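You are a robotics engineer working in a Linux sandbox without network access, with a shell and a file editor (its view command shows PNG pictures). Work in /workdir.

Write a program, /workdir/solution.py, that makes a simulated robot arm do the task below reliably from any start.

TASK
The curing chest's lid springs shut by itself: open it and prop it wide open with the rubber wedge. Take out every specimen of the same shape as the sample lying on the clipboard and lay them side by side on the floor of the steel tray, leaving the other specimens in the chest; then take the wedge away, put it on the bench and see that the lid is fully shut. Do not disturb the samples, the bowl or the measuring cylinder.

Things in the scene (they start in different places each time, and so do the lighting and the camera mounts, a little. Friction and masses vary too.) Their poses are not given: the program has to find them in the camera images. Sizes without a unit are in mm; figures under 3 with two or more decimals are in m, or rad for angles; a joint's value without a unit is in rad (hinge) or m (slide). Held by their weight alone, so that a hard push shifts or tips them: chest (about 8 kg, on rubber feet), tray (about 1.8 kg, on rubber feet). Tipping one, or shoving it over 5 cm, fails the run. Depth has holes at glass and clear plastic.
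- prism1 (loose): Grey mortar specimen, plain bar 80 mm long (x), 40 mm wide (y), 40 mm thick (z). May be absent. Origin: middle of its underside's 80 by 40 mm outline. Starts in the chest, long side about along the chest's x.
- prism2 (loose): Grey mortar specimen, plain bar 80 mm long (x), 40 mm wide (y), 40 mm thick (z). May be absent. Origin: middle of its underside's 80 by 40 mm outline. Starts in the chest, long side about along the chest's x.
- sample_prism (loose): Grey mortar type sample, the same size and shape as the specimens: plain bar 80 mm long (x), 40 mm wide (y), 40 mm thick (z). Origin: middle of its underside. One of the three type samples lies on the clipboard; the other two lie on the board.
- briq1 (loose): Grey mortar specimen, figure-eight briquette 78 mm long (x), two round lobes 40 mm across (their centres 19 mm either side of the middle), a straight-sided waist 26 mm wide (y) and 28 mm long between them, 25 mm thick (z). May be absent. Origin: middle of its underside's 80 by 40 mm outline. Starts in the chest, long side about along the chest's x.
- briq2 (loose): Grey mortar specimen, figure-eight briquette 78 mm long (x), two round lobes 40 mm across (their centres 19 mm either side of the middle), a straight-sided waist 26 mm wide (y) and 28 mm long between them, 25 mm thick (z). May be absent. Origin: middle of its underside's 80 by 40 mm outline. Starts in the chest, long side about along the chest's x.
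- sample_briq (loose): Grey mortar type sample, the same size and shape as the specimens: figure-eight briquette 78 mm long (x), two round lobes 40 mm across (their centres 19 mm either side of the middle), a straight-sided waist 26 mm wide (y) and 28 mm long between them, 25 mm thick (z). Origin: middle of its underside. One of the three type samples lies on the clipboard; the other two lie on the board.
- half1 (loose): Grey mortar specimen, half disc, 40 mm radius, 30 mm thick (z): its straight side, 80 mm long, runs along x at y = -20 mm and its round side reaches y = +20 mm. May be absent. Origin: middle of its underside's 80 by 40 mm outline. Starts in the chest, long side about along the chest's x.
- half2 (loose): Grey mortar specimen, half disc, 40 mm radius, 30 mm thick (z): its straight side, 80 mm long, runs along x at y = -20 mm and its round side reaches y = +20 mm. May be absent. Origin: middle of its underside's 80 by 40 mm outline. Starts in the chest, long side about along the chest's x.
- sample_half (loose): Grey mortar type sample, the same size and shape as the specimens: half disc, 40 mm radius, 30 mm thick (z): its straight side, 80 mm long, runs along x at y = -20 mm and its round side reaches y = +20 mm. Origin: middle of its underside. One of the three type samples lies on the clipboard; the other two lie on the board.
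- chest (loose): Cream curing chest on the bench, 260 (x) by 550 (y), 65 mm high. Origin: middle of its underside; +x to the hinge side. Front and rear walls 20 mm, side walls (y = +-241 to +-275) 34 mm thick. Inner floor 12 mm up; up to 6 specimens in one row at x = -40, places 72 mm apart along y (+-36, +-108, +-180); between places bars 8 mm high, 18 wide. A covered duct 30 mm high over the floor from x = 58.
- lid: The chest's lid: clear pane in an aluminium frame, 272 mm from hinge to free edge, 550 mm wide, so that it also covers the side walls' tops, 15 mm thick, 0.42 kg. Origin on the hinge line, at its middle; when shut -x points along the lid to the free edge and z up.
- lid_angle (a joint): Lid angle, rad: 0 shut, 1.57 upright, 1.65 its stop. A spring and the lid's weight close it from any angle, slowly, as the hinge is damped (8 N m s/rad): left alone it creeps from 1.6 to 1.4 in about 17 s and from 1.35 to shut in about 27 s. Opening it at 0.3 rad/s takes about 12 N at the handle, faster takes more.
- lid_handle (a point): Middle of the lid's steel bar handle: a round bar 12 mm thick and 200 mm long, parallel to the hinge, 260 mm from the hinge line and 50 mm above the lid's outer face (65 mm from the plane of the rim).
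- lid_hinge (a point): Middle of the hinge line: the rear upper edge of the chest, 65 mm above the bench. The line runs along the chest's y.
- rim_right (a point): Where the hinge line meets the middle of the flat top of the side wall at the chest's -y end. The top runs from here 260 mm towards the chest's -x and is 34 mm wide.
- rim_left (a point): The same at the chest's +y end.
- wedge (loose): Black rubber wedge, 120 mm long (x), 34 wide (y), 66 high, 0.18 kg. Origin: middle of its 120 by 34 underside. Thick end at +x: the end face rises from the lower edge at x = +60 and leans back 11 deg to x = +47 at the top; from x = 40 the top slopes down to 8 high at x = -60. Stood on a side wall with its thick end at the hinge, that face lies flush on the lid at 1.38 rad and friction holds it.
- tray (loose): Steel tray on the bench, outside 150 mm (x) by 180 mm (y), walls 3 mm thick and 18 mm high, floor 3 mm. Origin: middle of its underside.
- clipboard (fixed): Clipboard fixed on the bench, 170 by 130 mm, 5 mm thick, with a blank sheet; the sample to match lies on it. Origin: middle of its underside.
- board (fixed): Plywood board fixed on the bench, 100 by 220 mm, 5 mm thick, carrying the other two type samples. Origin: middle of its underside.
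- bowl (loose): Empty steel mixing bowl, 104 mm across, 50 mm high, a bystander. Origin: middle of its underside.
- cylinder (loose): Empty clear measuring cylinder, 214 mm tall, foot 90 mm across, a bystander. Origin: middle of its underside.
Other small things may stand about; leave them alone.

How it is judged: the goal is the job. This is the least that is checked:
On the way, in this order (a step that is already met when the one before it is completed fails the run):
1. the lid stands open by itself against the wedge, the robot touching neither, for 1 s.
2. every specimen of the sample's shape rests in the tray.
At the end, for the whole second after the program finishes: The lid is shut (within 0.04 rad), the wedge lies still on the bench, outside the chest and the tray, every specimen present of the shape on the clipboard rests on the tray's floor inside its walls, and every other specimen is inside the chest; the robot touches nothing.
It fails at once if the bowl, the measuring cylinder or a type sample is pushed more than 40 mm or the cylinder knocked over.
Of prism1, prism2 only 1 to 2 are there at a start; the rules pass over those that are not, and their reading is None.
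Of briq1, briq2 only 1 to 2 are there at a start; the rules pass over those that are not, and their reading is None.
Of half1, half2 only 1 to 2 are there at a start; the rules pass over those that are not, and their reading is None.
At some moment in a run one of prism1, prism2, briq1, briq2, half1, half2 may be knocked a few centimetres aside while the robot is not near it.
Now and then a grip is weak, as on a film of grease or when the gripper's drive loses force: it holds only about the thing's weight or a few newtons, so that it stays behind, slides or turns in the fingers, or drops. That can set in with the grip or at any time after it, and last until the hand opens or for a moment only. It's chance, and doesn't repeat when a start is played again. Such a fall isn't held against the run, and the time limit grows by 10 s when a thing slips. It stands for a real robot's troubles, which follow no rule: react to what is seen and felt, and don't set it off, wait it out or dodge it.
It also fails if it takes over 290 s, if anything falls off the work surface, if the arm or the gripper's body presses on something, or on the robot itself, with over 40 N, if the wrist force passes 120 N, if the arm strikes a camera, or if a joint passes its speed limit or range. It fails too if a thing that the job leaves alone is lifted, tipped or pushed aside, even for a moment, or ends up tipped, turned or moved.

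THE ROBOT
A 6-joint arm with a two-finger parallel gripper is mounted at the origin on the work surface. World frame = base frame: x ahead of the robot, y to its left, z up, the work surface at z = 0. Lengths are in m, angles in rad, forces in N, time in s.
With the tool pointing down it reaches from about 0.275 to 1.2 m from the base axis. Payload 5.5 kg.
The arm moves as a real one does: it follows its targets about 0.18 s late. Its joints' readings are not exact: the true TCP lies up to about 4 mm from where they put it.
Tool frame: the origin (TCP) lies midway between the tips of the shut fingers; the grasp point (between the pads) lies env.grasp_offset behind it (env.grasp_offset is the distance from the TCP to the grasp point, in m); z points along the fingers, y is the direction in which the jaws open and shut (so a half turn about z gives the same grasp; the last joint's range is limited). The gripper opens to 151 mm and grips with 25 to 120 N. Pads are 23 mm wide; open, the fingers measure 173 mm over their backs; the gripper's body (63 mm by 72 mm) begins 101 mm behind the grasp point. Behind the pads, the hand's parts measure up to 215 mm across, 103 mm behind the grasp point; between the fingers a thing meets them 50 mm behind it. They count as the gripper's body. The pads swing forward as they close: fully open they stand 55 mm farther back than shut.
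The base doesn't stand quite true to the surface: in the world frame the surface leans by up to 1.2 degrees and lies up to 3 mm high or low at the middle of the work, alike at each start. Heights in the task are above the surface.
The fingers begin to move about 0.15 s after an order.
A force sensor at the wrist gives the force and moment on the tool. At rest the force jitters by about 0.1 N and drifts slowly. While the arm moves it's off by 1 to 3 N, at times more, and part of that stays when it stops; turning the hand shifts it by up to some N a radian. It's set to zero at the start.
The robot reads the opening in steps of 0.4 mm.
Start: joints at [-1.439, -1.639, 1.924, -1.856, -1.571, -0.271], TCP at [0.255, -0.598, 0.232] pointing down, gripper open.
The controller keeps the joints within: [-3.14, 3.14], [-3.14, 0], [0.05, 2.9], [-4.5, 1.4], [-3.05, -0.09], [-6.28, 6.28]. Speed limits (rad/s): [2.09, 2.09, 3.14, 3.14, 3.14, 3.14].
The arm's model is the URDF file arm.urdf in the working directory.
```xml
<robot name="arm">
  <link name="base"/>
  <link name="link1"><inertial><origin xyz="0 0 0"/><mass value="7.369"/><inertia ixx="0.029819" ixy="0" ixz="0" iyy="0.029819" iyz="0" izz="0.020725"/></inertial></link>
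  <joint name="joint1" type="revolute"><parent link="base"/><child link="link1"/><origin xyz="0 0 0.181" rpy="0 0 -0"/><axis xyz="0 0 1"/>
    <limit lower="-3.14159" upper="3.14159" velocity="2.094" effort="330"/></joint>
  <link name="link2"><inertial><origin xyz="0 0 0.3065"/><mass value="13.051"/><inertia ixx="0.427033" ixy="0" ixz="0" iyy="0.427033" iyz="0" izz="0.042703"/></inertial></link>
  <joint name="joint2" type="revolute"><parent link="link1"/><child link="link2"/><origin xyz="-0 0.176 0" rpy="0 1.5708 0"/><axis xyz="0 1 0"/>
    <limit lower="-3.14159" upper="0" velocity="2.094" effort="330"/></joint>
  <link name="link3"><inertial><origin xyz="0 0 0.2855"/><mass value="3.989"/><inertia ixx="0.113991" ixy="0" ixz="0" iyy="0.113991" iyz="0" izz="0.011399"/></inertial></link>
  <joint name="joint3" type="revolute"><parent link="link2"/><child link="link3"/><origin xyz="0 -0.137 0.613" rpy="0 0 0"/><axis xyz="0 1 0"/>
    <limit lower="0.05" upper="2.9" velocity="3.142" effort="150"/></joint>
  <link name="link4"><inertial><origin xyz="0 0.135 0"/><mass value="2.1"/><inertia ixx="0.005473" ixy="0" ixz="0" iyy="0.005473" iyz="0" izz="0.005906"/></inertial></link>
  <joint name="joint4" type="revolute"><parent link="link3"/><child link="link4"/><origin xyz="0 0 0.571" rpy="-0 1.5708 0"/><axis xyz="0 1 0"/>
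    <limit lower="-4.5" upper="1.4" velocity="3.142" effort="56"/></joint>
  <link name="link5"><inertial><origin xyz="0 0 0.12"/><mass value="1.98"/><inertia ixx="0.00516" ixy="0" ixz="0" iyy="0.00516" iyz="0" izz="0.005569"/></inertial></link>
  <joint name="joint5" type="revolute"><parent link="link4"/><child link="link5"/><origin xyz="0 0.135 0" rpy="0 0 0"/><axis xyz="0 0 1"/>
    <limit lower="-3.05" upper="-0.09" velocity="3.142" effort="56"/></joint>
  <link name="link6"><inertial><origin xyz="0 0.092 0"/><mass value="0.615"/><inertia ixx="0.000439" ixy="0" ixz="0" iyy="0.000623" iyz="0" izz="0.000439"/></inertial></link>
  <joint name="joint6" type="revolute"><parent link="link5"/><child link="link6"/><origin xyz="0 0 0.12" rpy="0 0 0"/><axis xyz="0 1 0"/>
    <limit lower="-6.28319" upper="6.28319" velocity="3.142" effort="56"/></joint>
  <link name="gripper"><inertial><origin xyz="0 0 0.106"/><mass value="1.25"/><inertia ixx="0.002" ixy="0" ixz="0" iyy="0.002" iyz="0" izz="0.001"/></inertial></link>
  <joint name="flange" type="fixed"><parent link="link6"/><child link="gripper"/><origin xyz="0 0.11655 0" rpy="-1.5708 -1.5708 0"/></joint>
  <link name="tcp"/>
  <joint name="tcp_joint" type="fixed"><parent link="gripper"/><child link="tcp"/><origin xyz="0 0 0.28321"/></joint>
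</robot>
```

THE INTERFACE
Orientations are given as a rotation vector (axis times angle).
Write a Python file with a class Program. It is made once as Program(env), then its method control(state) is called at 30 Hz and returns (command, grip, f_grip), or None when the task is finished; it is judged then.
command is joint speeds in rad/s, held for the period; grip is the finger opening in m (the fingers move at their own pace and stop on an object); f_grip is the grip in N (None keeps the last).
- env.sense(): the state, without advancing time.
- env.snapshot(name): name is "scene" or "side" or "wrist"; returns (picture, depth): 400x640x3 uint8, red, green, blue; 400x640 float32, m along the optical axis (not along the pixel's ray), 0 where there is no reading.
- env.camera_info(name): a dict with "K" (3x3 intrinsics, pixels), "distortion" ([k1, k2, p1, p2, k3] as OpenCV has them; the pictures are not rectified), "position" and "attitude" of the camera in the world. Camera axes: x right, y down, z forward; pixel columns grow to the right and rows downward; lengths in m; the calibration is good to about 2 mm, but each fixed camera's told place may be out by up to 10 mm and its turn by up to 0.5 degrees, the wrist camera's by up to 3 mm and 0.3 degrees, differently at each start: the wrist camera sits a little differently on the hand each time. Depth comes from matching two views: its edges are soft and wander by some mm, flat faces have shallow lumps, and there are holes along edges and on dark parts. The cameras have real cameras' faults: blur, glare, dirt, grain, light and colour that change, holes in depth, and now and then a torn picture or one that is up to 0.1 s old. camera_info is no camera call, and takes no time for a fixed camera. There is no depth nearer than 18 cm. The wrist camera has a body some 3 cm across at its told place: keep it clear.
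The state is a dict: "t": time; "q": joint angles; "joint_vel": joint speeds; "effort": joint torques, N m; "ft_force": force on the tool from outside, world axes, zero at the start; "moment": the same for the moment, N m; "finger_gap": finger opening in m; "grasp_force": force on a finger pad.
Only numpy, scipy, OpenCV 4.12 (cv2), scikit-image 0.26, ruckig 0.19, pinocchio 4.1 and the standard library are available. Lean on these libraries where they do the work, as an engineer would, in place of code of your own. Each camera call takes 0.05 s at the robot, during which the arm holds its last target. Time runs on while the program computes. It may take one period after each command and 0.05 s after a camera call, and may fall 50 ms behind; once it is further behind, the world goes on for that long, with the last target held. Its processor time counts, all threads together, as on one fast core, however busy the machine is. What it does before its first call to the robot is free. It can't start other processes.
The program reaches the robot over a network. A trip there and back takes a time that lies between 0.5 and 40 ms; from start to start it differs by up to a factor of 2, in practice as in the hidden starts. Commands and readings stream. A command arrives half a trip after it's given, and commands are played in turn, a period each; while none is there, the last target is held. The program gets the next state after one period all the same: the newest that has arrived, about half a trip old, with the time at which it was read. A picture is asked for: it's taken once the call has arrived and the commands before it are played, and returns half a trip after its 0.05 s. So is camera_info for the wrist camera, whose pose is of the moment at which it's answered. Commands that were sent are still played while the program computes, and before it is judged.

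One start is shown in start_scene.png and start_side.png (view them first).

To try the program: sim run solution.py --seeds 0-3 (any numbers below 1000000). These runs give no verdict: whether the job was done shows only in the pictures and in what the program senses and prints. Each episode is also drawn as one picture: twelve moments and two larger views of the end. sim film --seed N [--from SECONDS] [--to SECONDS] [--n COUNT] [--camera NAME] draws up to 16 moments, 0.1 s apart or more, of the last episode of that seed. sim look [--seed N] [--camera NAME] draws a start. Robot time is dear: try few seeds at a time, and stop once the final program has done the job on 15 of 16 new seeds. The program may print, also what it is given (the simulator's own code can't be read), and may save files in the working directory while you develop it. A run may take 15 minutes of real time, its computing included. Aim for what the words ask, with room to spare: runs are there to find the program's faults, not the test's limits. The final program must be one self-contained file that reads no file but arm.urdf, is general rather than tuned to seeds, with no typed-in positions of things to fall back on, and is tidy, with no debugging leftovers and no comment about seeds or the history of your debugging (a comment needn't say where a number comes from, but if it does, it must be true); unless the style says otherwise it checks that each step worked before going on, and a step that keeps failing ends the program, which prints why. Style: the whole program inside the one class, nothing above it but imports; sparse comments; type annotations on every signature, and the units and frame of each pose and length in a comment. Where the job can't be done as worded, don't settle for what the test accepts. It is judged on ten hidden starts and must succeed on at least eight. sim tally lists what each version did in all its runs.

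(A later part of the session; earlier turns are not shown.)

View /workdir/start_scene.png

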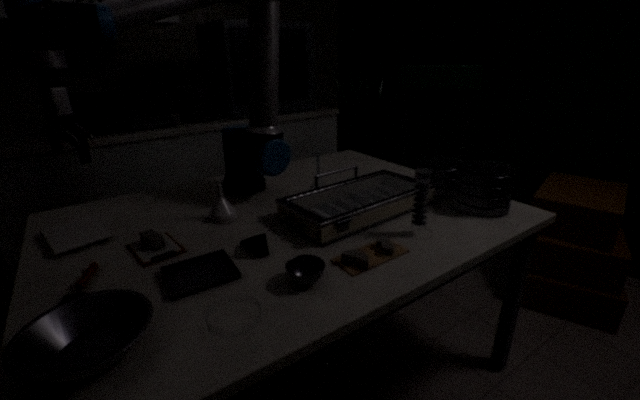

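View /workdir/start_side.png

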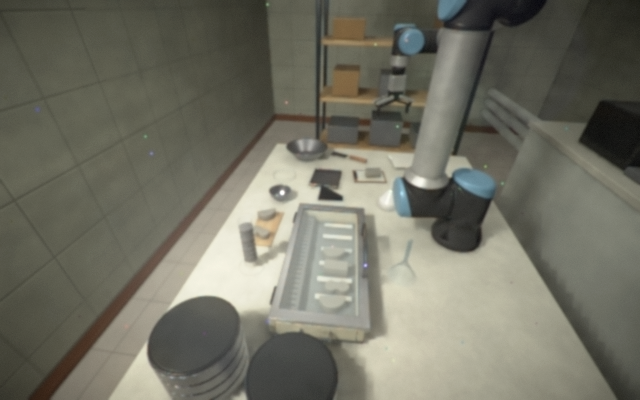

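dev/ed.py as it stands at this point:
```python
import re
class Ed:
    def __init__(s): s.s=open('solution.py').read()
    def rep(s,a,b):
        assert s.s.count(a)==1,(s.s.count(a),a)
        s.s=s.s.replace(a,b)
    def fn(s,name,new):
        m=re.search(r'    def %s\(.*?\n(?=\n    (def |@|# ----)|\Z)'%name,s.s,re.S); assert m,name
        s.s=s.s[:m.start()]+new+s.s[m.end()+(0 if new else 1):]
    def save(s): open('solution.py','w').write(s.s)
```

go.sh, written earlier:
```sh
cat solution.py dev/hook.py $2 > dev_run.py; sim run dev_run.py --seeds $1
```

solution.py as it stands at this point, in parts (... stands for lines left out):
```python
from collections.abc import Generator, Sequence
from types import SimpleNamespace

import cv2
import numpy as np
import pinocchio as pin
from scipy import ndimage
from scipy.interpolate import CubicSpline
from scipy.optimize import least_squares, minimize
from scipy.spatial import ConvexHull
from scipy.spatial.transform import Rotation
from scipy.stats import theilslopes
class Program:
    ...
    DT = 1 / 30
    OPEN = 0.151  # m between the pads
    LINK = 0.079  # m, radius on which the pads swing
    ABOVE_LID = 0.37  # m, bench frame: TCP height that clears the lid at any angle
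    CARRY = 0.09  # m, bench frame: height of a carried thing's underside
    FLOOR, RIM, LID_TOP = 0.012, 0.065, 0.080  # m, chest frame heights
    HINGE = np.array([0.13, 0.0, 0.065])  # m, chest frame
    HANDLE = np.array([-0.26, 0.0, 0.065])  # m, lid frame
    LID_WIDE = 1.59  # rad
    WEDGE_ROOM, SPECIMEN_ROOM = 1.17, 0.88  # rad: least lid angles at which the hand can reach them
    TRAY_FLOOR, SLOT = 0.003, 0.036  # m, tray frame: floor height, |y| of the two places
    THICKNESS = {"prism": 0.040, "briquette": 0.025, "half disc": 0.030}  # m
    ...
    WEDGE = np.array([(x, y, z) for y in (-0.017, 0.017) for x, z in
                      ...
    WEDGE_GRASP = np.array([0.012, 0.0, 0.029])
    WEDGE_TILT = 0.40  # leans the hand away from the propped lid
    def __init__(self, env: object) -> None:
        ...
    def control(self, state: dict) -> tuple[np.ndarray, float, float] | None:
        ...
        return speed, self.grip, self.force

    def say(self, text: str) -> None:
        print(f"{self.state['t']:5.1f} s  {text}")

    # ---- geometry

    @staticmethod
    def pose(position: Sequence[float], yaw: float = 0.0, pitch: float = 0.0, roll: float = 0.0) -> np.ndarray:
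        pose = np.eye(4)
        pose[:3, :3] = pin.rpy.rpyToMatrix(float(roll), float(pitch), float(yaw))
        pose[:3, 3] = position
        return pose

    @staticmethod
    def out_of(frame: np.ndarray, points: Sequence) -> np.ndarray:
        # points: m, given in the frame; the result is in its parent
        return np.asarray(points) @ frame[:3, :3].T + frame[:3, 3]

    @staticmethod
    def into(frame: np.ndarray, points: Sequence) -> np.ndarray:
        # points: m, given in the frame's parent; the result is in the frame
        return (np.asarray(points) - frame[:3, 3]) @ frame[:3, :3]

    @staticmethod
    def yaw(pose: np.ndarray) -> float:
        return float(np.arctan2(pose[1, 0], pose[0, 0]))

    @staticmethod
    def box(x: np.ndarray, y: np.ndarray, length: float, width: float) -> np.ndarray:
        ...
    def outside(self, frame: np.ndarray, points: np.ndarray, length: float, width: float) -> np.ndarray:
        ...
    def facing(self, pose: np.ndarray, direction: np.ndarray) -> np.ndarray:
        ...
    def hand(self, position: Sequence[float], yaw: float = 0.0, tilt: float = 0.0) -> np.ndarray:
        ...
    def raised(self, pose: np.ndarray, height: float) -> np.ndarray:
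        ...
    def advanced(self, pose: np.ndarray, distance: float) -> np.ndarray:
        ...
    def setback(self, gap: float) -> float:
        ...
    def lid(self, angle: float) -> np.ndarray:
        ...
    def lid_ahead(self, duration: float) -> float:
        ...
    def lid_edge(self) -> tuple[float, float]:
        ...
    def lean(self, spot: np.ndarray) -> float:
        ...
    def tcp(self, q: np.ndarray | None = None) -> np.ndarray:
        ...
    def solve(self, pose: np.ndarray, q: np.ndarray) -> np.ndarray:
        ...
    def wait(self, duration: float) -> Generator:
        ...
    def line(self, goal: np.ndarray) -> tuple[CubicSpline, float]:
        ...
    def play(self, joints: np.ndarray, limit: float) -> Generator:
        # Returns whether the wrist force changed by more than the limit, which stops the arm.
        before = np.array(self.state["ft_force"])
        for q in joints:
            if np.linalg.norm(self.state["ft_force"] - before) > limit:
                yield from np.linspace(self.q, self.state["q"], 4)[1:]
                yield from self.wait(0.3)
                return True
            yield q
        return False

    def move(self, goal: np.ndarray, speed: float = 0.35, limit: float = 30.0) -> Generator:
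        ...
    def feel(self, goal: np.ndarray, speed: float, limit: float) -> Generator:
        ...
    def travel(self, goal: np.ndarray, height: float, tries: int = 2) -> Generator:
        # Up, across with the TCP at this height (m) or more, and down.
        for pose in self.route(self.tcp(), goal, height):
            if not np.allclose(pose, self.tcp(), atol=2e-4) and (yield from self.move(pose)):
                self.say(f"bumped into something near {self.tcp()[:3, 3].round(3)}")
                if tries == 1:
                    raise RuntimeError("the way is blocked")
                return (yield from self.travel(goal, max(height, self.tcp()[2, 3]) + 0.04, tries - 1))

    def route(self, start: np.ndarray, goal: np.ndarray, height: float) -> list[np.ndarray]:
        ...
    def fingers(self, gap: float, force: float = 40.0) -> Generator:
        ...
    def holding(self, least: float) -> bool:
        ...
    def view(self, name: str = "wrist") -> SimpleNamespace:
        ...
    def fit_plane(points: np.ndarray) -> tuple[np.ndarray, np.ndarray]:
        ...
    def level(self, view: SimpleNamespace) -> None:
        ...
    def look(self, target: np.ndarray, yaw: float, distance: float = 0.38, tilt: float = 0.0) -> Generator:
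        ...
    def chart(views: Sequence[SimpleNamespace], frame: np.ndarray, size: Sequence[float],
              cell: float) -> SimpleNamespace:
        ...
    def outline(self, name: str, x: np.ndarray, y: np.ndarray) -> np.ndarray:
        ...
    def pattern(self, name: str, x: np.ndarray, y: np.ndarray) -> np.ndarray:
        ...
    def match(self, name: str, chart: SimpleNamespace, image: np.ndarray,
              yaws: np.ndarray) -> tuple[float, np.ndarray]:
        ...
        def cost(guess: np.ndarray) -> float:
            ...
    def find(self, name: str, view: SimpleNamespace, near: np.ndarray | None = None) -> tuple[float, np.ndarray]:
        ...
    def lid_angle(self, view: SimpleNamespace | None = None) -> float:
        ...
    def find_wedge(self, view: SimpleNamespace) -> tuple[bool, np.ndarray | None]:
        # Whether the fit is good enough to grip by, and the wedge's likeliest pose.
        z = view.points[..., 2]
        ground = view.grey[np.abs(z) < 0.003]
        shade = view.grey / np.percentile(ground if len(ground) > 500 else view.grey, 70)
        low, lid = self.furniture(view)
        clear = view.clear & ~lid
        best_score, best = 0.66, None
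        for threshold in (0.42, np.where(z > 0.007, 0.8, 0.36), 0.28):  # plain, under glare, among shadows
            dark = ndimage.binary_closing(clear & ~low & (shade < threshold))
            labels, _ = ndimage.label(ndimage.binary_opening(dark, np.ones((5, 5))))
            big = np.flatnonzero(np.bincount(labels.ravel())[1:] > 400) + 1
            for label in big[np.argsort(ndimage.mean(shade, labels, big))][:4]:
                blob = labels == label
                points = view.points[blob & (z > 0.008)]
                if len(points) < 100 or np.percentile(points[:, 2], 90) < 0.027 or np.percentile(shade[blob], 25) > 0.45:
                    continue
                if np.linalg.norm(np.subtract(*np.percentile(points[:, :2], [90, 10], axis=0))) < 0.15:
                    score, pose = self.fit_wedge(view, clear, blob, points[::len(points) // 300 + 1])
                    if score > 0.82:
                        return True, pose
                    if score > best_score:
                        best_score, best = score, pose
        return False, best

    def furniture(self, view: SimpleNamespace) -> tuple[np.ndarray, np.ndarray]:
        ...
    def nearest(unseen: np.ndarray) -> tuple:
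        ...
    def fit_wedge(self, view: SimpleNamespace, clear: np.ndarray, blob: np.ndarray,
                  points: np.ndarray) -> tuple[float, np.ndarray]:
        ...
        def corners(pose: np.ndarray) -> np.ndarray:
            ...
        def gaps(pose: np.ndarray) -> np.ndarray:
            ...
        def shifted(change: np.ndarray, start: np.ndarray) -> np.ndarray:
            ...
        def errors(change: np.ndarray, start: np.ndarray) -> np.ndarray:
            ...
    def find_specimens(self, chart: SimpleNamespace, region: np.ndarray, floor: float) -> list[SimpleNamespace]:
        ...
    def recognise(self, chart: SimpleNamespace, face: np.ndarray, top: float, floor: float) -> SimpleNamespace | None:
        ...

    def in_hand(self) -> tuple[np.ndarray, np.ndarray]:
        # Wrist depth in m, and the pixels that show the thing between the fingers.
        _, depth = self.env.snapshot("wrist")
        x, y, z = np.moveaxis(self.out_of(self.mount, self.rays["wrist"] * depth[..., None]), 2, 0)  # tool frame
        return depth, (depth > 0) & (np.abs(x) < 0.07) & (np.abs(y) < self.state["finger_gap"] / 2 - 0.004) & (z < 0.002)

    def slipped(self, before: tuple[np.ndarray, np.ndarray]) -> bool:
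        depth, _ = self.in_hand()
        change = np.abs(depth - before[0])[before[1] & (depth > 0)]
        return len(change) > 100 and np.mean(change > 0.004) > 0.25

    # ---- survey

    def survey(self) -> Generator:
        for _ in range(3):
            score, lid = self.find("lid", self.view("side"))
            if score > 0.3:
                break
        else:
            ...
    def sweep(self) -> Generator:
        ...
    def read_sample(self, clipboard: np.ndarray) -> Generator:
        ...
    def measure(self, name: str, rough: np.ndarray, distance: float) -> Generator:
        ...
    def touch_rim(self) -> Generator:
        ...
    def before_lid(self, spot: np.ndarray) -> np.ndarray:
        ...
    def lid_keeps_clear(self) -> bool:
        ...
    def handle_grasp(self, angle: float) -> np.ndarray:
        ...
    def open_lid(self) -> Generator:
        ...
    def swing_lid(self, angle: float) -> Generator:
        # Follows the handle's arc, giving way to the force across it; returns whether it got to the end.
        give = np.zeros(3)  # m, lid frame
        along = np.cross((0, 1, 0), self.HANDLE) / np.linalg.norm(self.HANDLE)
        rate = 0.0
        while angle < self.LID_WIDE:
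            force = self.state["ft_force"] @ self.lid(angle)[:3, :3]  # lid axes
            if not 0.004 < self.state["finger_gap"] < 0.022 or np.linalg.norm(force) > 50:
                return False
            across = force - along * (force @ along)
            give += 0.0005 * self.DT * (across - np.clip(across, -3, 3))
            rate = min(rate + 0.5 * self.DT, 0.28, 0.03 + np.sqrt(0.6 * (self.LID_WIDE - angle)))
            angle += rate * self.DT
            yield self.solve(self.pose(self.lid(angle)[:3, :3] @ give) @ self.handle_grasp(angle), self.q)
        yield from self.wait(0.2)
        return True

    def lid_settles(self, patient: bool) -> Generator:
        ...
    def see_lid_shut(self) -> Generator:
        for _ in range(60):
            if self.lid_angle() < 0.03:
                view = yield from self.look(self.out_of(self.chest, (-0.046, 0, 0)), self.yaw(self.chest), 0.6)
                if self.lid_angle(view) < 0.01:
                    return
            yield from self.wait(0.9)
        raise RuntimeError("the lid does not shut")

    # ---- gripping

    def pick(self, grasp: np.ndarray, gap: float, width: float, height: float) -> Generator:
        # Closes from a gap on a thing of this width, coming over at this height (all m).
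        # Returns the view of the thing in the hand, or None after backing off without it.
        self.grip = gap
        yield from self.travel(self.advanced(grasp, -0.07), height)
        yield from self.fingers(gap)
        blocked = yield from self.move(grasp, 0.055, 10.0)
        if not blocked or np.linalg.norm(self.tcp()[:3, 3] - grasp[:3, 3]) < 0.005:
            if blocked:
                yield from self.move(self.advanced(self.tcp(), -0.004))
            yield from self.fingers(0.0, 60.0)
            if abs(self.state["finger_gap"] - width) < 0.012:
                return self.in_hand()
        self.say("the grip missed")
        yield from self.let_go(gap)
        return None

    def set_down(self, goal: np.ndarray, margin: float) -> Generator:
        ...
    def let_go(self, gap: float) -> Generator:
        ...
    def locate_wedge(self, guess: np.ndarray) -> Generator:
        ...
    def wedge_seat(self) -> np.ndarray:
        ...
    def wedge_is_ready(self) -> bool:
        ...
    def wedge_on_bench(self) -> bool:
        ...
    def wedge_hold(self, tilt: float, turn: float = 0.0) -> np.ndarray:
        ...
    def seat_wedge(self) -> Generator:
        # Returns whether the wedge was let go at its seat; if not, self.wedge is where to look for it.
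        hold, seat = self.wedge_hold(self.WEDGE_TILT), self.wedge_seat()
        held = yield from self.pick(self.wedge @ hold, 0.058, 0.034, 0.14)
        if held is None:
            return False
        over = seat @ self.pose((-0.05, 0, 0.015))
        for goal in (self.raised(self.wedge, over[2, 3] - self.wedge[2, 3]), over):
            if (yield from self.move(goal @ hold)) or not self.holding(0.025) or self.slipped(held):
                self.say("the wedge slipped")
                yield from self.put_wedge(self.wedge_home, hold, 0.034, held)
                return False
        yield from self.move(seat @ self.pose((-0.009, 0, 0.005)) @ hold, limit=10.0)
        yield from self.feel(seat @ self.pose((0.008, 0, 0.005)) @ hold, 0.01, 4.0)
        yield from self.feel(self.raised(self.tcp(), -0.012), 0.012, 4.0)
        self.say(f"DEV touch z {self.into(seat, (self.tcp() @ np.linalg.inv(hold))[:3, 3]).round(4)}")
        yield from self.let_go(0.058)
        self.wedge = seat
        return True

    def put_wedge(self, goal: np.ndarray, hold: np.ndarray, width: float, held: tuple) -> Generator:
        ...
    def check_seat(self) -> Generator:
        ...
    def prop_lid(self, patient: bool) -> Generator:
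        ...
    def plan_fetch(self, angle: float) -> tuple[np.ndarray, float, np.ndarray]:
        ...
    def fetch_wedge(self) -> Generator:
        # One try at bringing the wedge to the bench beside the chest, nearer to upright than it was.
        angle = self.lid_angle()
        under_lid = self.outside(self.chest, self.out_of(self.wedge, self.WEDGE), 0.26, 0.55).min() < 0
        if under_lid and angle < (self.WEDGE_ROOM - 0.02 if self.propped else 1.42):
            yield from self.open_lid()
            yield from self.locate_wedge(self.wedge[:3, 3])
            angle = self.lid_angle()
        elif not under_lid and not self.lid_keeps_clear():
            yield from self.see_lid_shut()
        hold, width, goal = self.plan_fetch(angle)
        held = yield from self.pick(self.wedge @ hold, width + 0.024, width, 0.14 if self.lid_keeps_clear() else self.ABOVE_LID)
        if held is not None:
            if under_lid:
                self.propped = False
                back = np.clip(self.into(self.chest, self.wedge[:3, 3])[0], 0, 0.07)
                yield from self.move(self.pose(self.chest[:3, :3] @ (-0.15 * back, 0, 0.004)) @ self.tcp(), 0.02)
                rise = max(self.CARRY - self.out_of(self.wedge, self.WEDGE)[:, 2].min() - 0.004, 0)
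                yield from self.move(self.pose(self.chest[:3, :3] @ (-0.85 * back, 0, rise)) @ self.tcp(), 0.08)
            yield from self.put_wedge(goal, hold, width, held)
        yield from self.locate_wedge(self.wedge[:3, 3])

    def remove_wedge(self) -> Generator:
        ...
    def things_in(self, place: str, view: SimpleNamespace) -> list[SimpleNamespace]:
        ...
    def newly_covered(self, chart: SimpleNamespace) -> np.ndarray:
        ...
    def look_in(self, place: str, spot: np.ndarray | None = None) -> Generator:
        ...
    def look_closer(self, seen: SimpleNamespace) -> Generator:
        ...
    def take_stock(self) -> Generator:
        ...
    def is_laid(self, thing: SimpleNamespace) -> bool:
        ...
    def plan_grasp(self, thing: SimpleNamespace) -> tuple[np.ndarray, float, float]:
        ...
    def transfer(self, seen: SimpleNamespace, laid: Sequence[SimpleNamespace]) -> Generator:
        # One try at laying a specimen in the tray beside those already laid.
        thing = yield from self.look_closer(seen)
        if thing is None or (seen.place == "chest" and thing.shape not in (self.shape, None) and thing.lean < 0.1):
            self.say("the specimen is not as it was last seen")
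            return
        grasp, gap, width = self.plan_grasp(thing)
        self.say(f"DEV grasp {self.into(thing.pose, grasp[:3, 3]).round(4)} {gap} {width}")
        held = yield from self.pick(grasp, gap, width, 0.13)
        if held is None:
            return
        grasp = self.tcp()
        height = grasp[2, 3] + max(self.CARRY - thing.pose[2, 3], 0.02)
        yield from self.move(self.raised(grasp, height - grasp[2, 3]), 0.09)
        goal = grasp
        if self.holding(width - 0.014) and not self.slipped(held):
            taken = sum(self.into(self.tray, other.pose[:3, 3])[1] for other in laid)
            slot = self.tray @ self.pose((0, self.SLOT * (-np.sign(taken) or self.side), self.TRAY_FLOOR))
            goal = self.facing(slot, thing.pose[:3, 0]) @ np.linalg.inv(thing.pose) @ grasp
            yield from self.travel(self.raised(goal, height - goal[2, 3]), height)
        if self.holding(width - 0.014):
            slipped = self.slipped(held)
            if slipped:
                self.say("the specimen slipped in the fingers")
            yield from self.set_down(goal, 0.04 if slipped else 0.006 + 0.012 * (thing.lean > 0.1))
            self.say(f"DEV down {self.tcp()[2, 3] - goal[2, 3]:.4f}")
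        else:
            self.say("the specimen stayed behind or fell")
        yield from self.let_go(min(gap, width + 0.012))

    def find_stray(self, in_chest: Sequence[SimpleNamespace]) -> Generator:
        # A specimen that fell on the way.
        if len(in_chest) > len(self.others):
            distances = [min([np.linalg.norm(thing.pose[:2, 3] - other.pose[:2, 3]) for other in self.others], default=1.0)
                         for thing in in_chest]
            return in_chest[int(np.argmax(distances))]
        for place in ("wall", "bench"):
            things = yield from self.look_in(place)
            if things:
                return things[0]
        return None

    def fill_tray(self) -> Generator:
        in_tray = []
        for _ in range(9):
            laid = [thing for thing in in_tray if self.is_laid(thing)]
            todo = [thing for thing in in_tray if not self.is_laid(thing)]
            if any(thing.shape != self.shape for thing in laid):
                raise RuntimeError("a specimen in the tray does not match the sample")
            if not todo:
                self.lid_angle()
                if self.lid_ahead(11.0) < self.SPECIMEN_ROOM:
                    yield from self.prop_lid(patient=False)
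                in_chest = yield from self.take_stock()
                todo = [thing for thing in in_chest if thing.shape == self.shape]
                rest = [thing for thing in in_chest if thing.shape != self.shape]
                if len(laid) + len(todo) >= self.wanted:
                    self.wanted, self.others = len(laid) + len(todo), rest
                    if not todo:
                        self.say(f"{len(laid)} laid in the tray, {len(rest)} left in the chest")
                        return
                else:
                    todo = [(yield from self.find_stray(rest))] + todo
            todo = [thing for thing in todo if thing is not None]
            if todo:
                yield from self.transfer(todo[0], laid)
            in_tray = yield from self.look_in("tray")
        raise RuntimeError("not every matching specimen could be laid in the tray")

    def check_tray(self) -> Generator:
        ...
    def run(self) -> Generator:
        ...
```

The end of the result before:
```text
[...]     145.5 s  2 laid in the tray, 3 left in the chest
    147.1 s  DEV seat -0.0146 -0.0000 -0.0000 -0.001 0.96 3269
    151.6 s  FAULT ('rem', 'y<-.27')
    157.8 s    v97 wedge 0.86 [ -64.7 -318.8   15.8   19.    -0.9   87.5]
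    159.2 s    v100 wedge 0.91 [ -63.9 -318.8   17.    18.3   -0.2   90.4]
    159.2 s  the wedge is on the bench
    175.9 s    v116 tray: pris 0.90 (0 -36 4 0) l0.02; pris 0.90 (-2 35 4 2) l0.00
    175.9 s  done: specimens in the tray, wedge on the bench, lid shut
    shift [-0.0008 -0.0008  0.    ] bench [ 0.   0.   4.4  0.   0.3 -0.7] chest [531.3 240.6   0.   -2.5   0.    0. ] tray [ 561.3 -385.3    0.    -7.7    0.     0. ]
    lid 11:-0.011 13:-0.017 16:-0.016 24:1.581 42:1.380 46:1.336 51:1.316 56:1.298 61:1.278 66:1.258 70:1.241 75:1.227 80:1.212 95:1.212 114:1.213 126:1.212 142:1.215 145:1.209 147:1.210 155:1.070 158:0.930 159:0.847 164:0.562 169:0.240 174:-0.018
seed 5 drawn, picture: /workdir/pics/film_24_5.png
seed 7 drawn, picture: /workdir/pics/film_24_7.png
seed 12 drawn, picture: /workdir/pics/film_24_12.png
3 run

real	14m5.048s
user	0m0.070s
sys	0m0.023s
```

```bash
cd /workdir; cat > dev/e9.py <<'E'
from ed import *
import re
e=Ed()
e.rep("""            if np.linalg.norm(self.state["ft_force"] - before) > limit:
""","""            force = self.state["ft_force"]
            if np.linalg.norm(force - before) > limit and np.linalg.norm(force) > np.linalg.norm(before) - 5:
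""")
e.rep("# Returns whether the wrist force changed by more than the limit, which stops the arm.","# Returns whether a new load on the wrist, of more than the limit (N), stopped the arm.")
e.fn('in_hand','''    def in_hand(self, thing: np.ndarray, size: Sequence[float]) -> tuple[np.ndarray, np.ndarray]:
        # Wrist depth (m, camera frame) and its pixels on a thing just gripped, of this pose, length and width (m).
        _, depth = self.env.snapshot("wrist")
        in_tool = self.out_of(self.mount, self.rays["wrist"] * depth[..., None])
        x, y, z = np.moveaxis(self.out_of(np.linalg.inv(thing) @ self.tcp(), in_tool), 2, 0)
        between = np.abs(in_tool[..., 1]) < self.state["finger_gap"] / 2 - 0.004
        return depth, (depth > 0) & between & (self.box(x, y, *size) < -0.005) & (z > 0.018) & (z < 0.085)
''')
e.fn('slipped','''    def slipped(self, before: tuple[np.ndarray, np.ndarray]) -> bool:
        for _ in range(2):
            _, depth = self.env.snapshot("wrist")
            change = np.abs(depth - before[0])[before[1] & (depth > 0)]  # m
            if len(change) < 100 or np.mean(change > 0.004) < 0.25:
                return False
        return True
''')
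e.rep("""    def pick(self, grasp: np.ndarray, gap: float, width: float, height: float) -> Generator:
        # Closes from a gap on a thing of this width, coming over at this height (all m).
        # Returns the view of the thing in the hand, or None after backing off without it.
""","""    def pick(self, grasp: np.ndarray, gap: float, width: float) -> Generator:
        # Closes from a gap (m) on a thing of this width (m); returns whether it has it, and backs off if not.
""")
e.rep("self.advanced(grasp, -0.07), height)","self.advanced(grasp, -0.07), 0.14 if self.lid_keeps_clear() else self.ABOVE_LID)")
e.rep("                return self.in_hand()\n","                return True\n")
e.rep("""        yield from self.let_go(gap)
        return None""","""        yield from self.let_go(gap)
        return False""")
e.rep("""        held = yield from self.pick(self.wedge @ hold, 0.058, 0.034, 0.14)
        if held is None:
            return False
""","""        if not (yield from self.pick(self.wedge @ hold, 0.058, 0.034)):
            return False
        held = self.in_hand(self.wedge, (0.12, 0.034))
""")
e.rep("""        held = yield from self.pick(self.wedge @ hold, width + 0.024, width, 0.14 if self.lid_keeps_clear() else self.ABOVE_LID)
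        if held is not None:
""","""        if (yield from self.pick(self.wedge @ hold, width + 0.024, width)):
            held = self.in_hand(self.wedge, (0.12, 0.034))
""")
e.rep("""        held = yield from self.pick(grasp, gap, width, 0.13)
        if held is None:
            return
""","""        if not (yield from self.pick(grasp, gap, width)):
            return
        held = self.in_hand(thing.pose, thing.size)
""")
e.rep("(yield from self.move(pose)):","(yield from self.move(pose, speed)):")
e.rep("""        for pose in self.route(""","""        speed = 0.35 if self.grip > 0 else 0.22  # m/s, empty or carrying
        for pose in self.route(""")
e.fn('set_down','''    def set_down(self, goal: np.ndarray, above: float, below: float = 0.008) -> Generator:
        # Lowers until the thing lands, feeling for that from above m over the goal to below m under it.
        if not (yield from self.move(self.raised(goal, above), 0.1, 10.0)):
            yield from self.feel(self.raised(goal, -below), 0.012, 4.0)
''')
e.rep("0.006 + 0.012 * (thing.lean > 0.1))","0.006 + 0.014 * (thing.lean > 0.1),\n                                     max(goal[2, 3] + self.setback(width) - self.TRAY_FLOOR, 0.008))")
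e.fn('lid_angle','''    def lid_angle(self) -> float:
        # From the side camera; a surprising reading must be repeated.
        expected = self.lid_ahead(0.0)
        for _ in range(8):
            angle = self.read_angle(self.view("side"), self.side_chest)
            if abs(angle - expected) < 0.05:
                self.angle, self.angle_time = angle, self.state["t"]
                return angle
            expected = angle
        raise RuntimeError("the lid cannot be seen")

    def read_angle(self, view: SimpleNamespace, chest: np.ndarray) -> float:
        # The angle of the lid's frame at the end away from the wedge, or NaN.
        x, y, z = (self.into(chest, view.points[view.points[..., 2] > self.RIM + 0.008]) - self.HINGE).T
        eye = self.into(chest, view.camera[:3, 3]) - self.HINGE  # m, chest axes from the hinge, like x, y, z
        radius, along = np.hypot(x, z), -self.side * y
        rails = (radius > 0.14) & (radius < 0.265) & (along > 0.12) & (along < 0.272)
        rails &= (radius > 0.24) | (along > 0.243)
        angles, radius = np.arctan2(z[rails], -x[rails]), radius[rails]
        counts, edges = np.histogram(angles, np.arange(0, 1.75, 0.01))
        near = np.abs(angles - edges[ndimage.gaussian_filter1d(counts * 1.0, 2).argmax()]) < 0.06
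        if near.sum() < 40:
            return np.nan
        outer_face = np.clip(0.5 + (np.arctan2(eye[2], -eye[0]) - np.median(angles[near])) / 1.2, 0, 1)
        return float(np.median(angles[near] - outer_face * (self.LID_TOP - self.RIM) / radius[near]))
''')
e.rep("self.lid_angle(view) < 0.01","self.read_angle(view, self.chest) < 0.01")
e.fn('is_laid','''    @staticmethod
    def lies_flat(thing: SimpleNamespace) -> bool:
        return bool(thing.lean < 0.1 and abs(thing.pose[2, 3] - thing.floor) < 0.005)

    def is_laid(self, thing: SimpleNamespace) -> bool:
        x, y, _ = self.into(self.tray, thing.pose[:3, 3])  # m, tray frame
        on_long_side = thing.size[1] < 0.035 and abs(thing.top - thing.floor - 0.038) < 0.005
        return bool((self.lies_flat(thing) or on_long_side) and abs(x) < 0.035 and 0.024 < abs(y) < 0.07
                    and abs(thing.pose[:3, 0] @ self.tray[:3, 0]) > 0.96)
''')
e.rep("""(seen.place == "chest" and thing.shape not in (self.shape, None) and thing.lean < 0.1)""","""(self.lies_flat(thing) and thing.shape != self.shape)""")
e.rep("any(thing.shape != self.shape for thing in laid)","any(thing.shape not in (self.shape, None) for thing in laid)")
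e.fn('find_stray','''    def find_stray(self, in_chest: Sequence[SimpleNamespace]) -> Generator:
        # A specimen that fell on the way: something new lying askew in the chest, on its wall or on the bench.
        things = [thing for thing in in_chest if not self.lies_flat(thing) and not any(
            np.linalg.norm(thing.pose[:2, 3] - other.pose[:2, 3]) < 0.03 and thing.top < other.top + 0.005
            for other in self.others)]
        things = things or (yield from self.look_in("wall")) or (yield from self.look_in("bench"))
        return max(things, key=attrgetter("top"), default=None)
''')
e.rep("from types import","from operator import attrgetter\nfrom types import")
e.s=re.sub(r' *self\.say\(f"DEV.*\n','',e.s)
e.save()
E
python3 dev/e9.py
cat > dev/pl1.py <<'E'
PLANS={'briquette':[('spec','z>.09 and y<.085'),('rem','x<.06')],
'half disc':[('spec','z>.09 and y<-.135'),('spec','ty<.2')],
'prism':[('seat','z>.03'),('spec','z>.09 and y<.15'),('spec','y<-.2')]}
E
time sh dev/go.sh 12,7,5 "dev/fault.py dev/pl1.py"
```

View /workdir/pics/film_24_7.png

```text
seed 12: ran (12.57 s, 0.25 s of it while the program computed)
  peaks (forces smoothed over 0.04 s; joint_speed as a share of its limit): {'wrist_N': 2.25, 'joint_speed': 0.61}
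  printed:
    data/rc47548
      1.8 s    v1 wedge 0.87 [ 520.6 -179.2   -1.7    0.8   -0.2    0.5]
      7.1 s  the sample is a briquette
    Traceback (most recent call last):
      File "/workdir/dev_run.py", line 1150, in control
        try: r=super().control(st)
               ~~~~~~~~~~~~~~~^^^^
      File "/workdir/dev_run.py", line 69, in control
        target = next(self.job)
      File "/workdir/dev_run.py", line 1123, in run
        yield from self.survey()
      File "/workdir/dev_run.py", line 618, in survey
        yield from self.locate_wedge(wedge[:3, 3])
      File "/workdir/dev_run.py", line 790, in locate_wedge
        if self.lid_angle() < 0.1:
           ~~~~~~~~~~~~~~^^
      File "/workdir/dev_run.py", line 1158, in lid_angle
        a=super().lid_angle(v); s.la.append((s.state['t'],a)); return a
    TypeError: Program.lid_angle() takes 1 positional argument but 2 were given
    
    shift [-0.0002  0.0007 -0.    ] bench [ 0.   0.   6.7  0.   0.2 -0.7] chest [512.9 247.5   0.   -4.1   0.    0. ] tray [ 569.4 -390.8    0.    -5.9    0.     0. ]
    lid 
seed 7: ran (12.47 s, 0.3 s of it while the program computed)
  peaks (forces smoothed over 0.04 s; joint_speed as a share of its limit): {'wrist_N': 2.25, 'joint_speed': 0.61}
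  printed:
    data/rd83471
      1.8 s    v1 wedge 0.88 [ 509.  -186.8   -0.6   -4.7    0.3    0.1]
      7.1 s  the sample is a half disc
    Traceback (most recent call last):
      File "/workdir/dev_run.py", line 1150, in control
        try: r=super().control(st)
               ~~~~~~~~~~~~~~~^^^^
      File "/workdir/dev_run.py", line 69, in control
        target = next(self.job)
      File "/workdir/dev_run.py", line 1123, in run
        yield from self.survey()
      File "/workdir/dev_run.py", line 618, in survey
        yield from self.locate_wedge(wedge[:3, 3])
      File "/workdir/dev_run.py", line 790, in locate_wedge
        if self.lid_angle() < 0.1:
           ~~~~~~~~~~~~~~^^
      File "/workdir/dev_run.py", line 1158, in lid_angle
        a=super().lid_angle(v); s.la.append((s.state['t'],a)); return a
    TypeError: Program.lid_angle() takes 1 positional argument but 2 were given
    
    shift [ 0.0028  0.0005 -0.    ] bench [ 0.   0.   5.5  0.   0.3 -0.7] chest [524.6 245.2   0.   -3.1   0.    0. ] tray [ 567.6 -365.5    0.     5.9   -0.     0. ]
    lid 
seed 5: ran (12.78 s, 0.56 s of it while the program computed)
  peaks (forces smoothed over 0.04 s; joint_speed as a share of its limit): {'wrist_N': 2.25, 'joint_speed': 0.61}
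  printed:
    data/rdc87d4
      1.8 s    v1 wedge 0.85 [ 444.9 -178.4   -0.3   -4.6   -0.6   -0.2]
      7.3 s  the sample is a prism
    Traceback (most recent call last):
      File "/workdir/dev_run.py", line 1150, in control
        try: r=super().control(st)
               ~~~~~~~~~~~~~~~^^^^
      File "/workdir/dev_run.py", line 69, in control
        target = next(self.job)
      File "/workdir/dev_run.py", line 1123, in run
        yield from self.survey()
      File "/workdir/dev_run.py", line 618, in survey
        yield from self.locate_wedge(wedge[:3, 3])
      File "/workdir/dev_run.py", line 790, in locate_wedge
        if self.lid_angle() < 0.1:
           ~~~~~~~~~~~~~~^^
      File "/workdir/dev_run.py", line 1158, in lid_angle
        a=super().lid_angle(v); s.la.append((s.state['t'],a)); return a
    TypeError: Program.lid_angle() takes 1 positional argument but 2 were given
    
    shift [-0.001 -0.001  0.   ] bench [ 0.   0.   2.7  0.   0.3 -0.7] chest [531.9 239.5   0.   -2.6   0.    0. ] tray [ 561.3 -385.3    0.    -7.7    0.     0. ]
    lid 
seed 5 drawn, picture: /workdir/pics/film_27_5.png
seed 7 drawn, picture: /workdir/pics/film_27_7.png
seed 12 drawn, picture: /workdir/pics/film_27_12.png
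3 run

real	0m38.717s
user	0m0.053s
sys	0m0.035s
```

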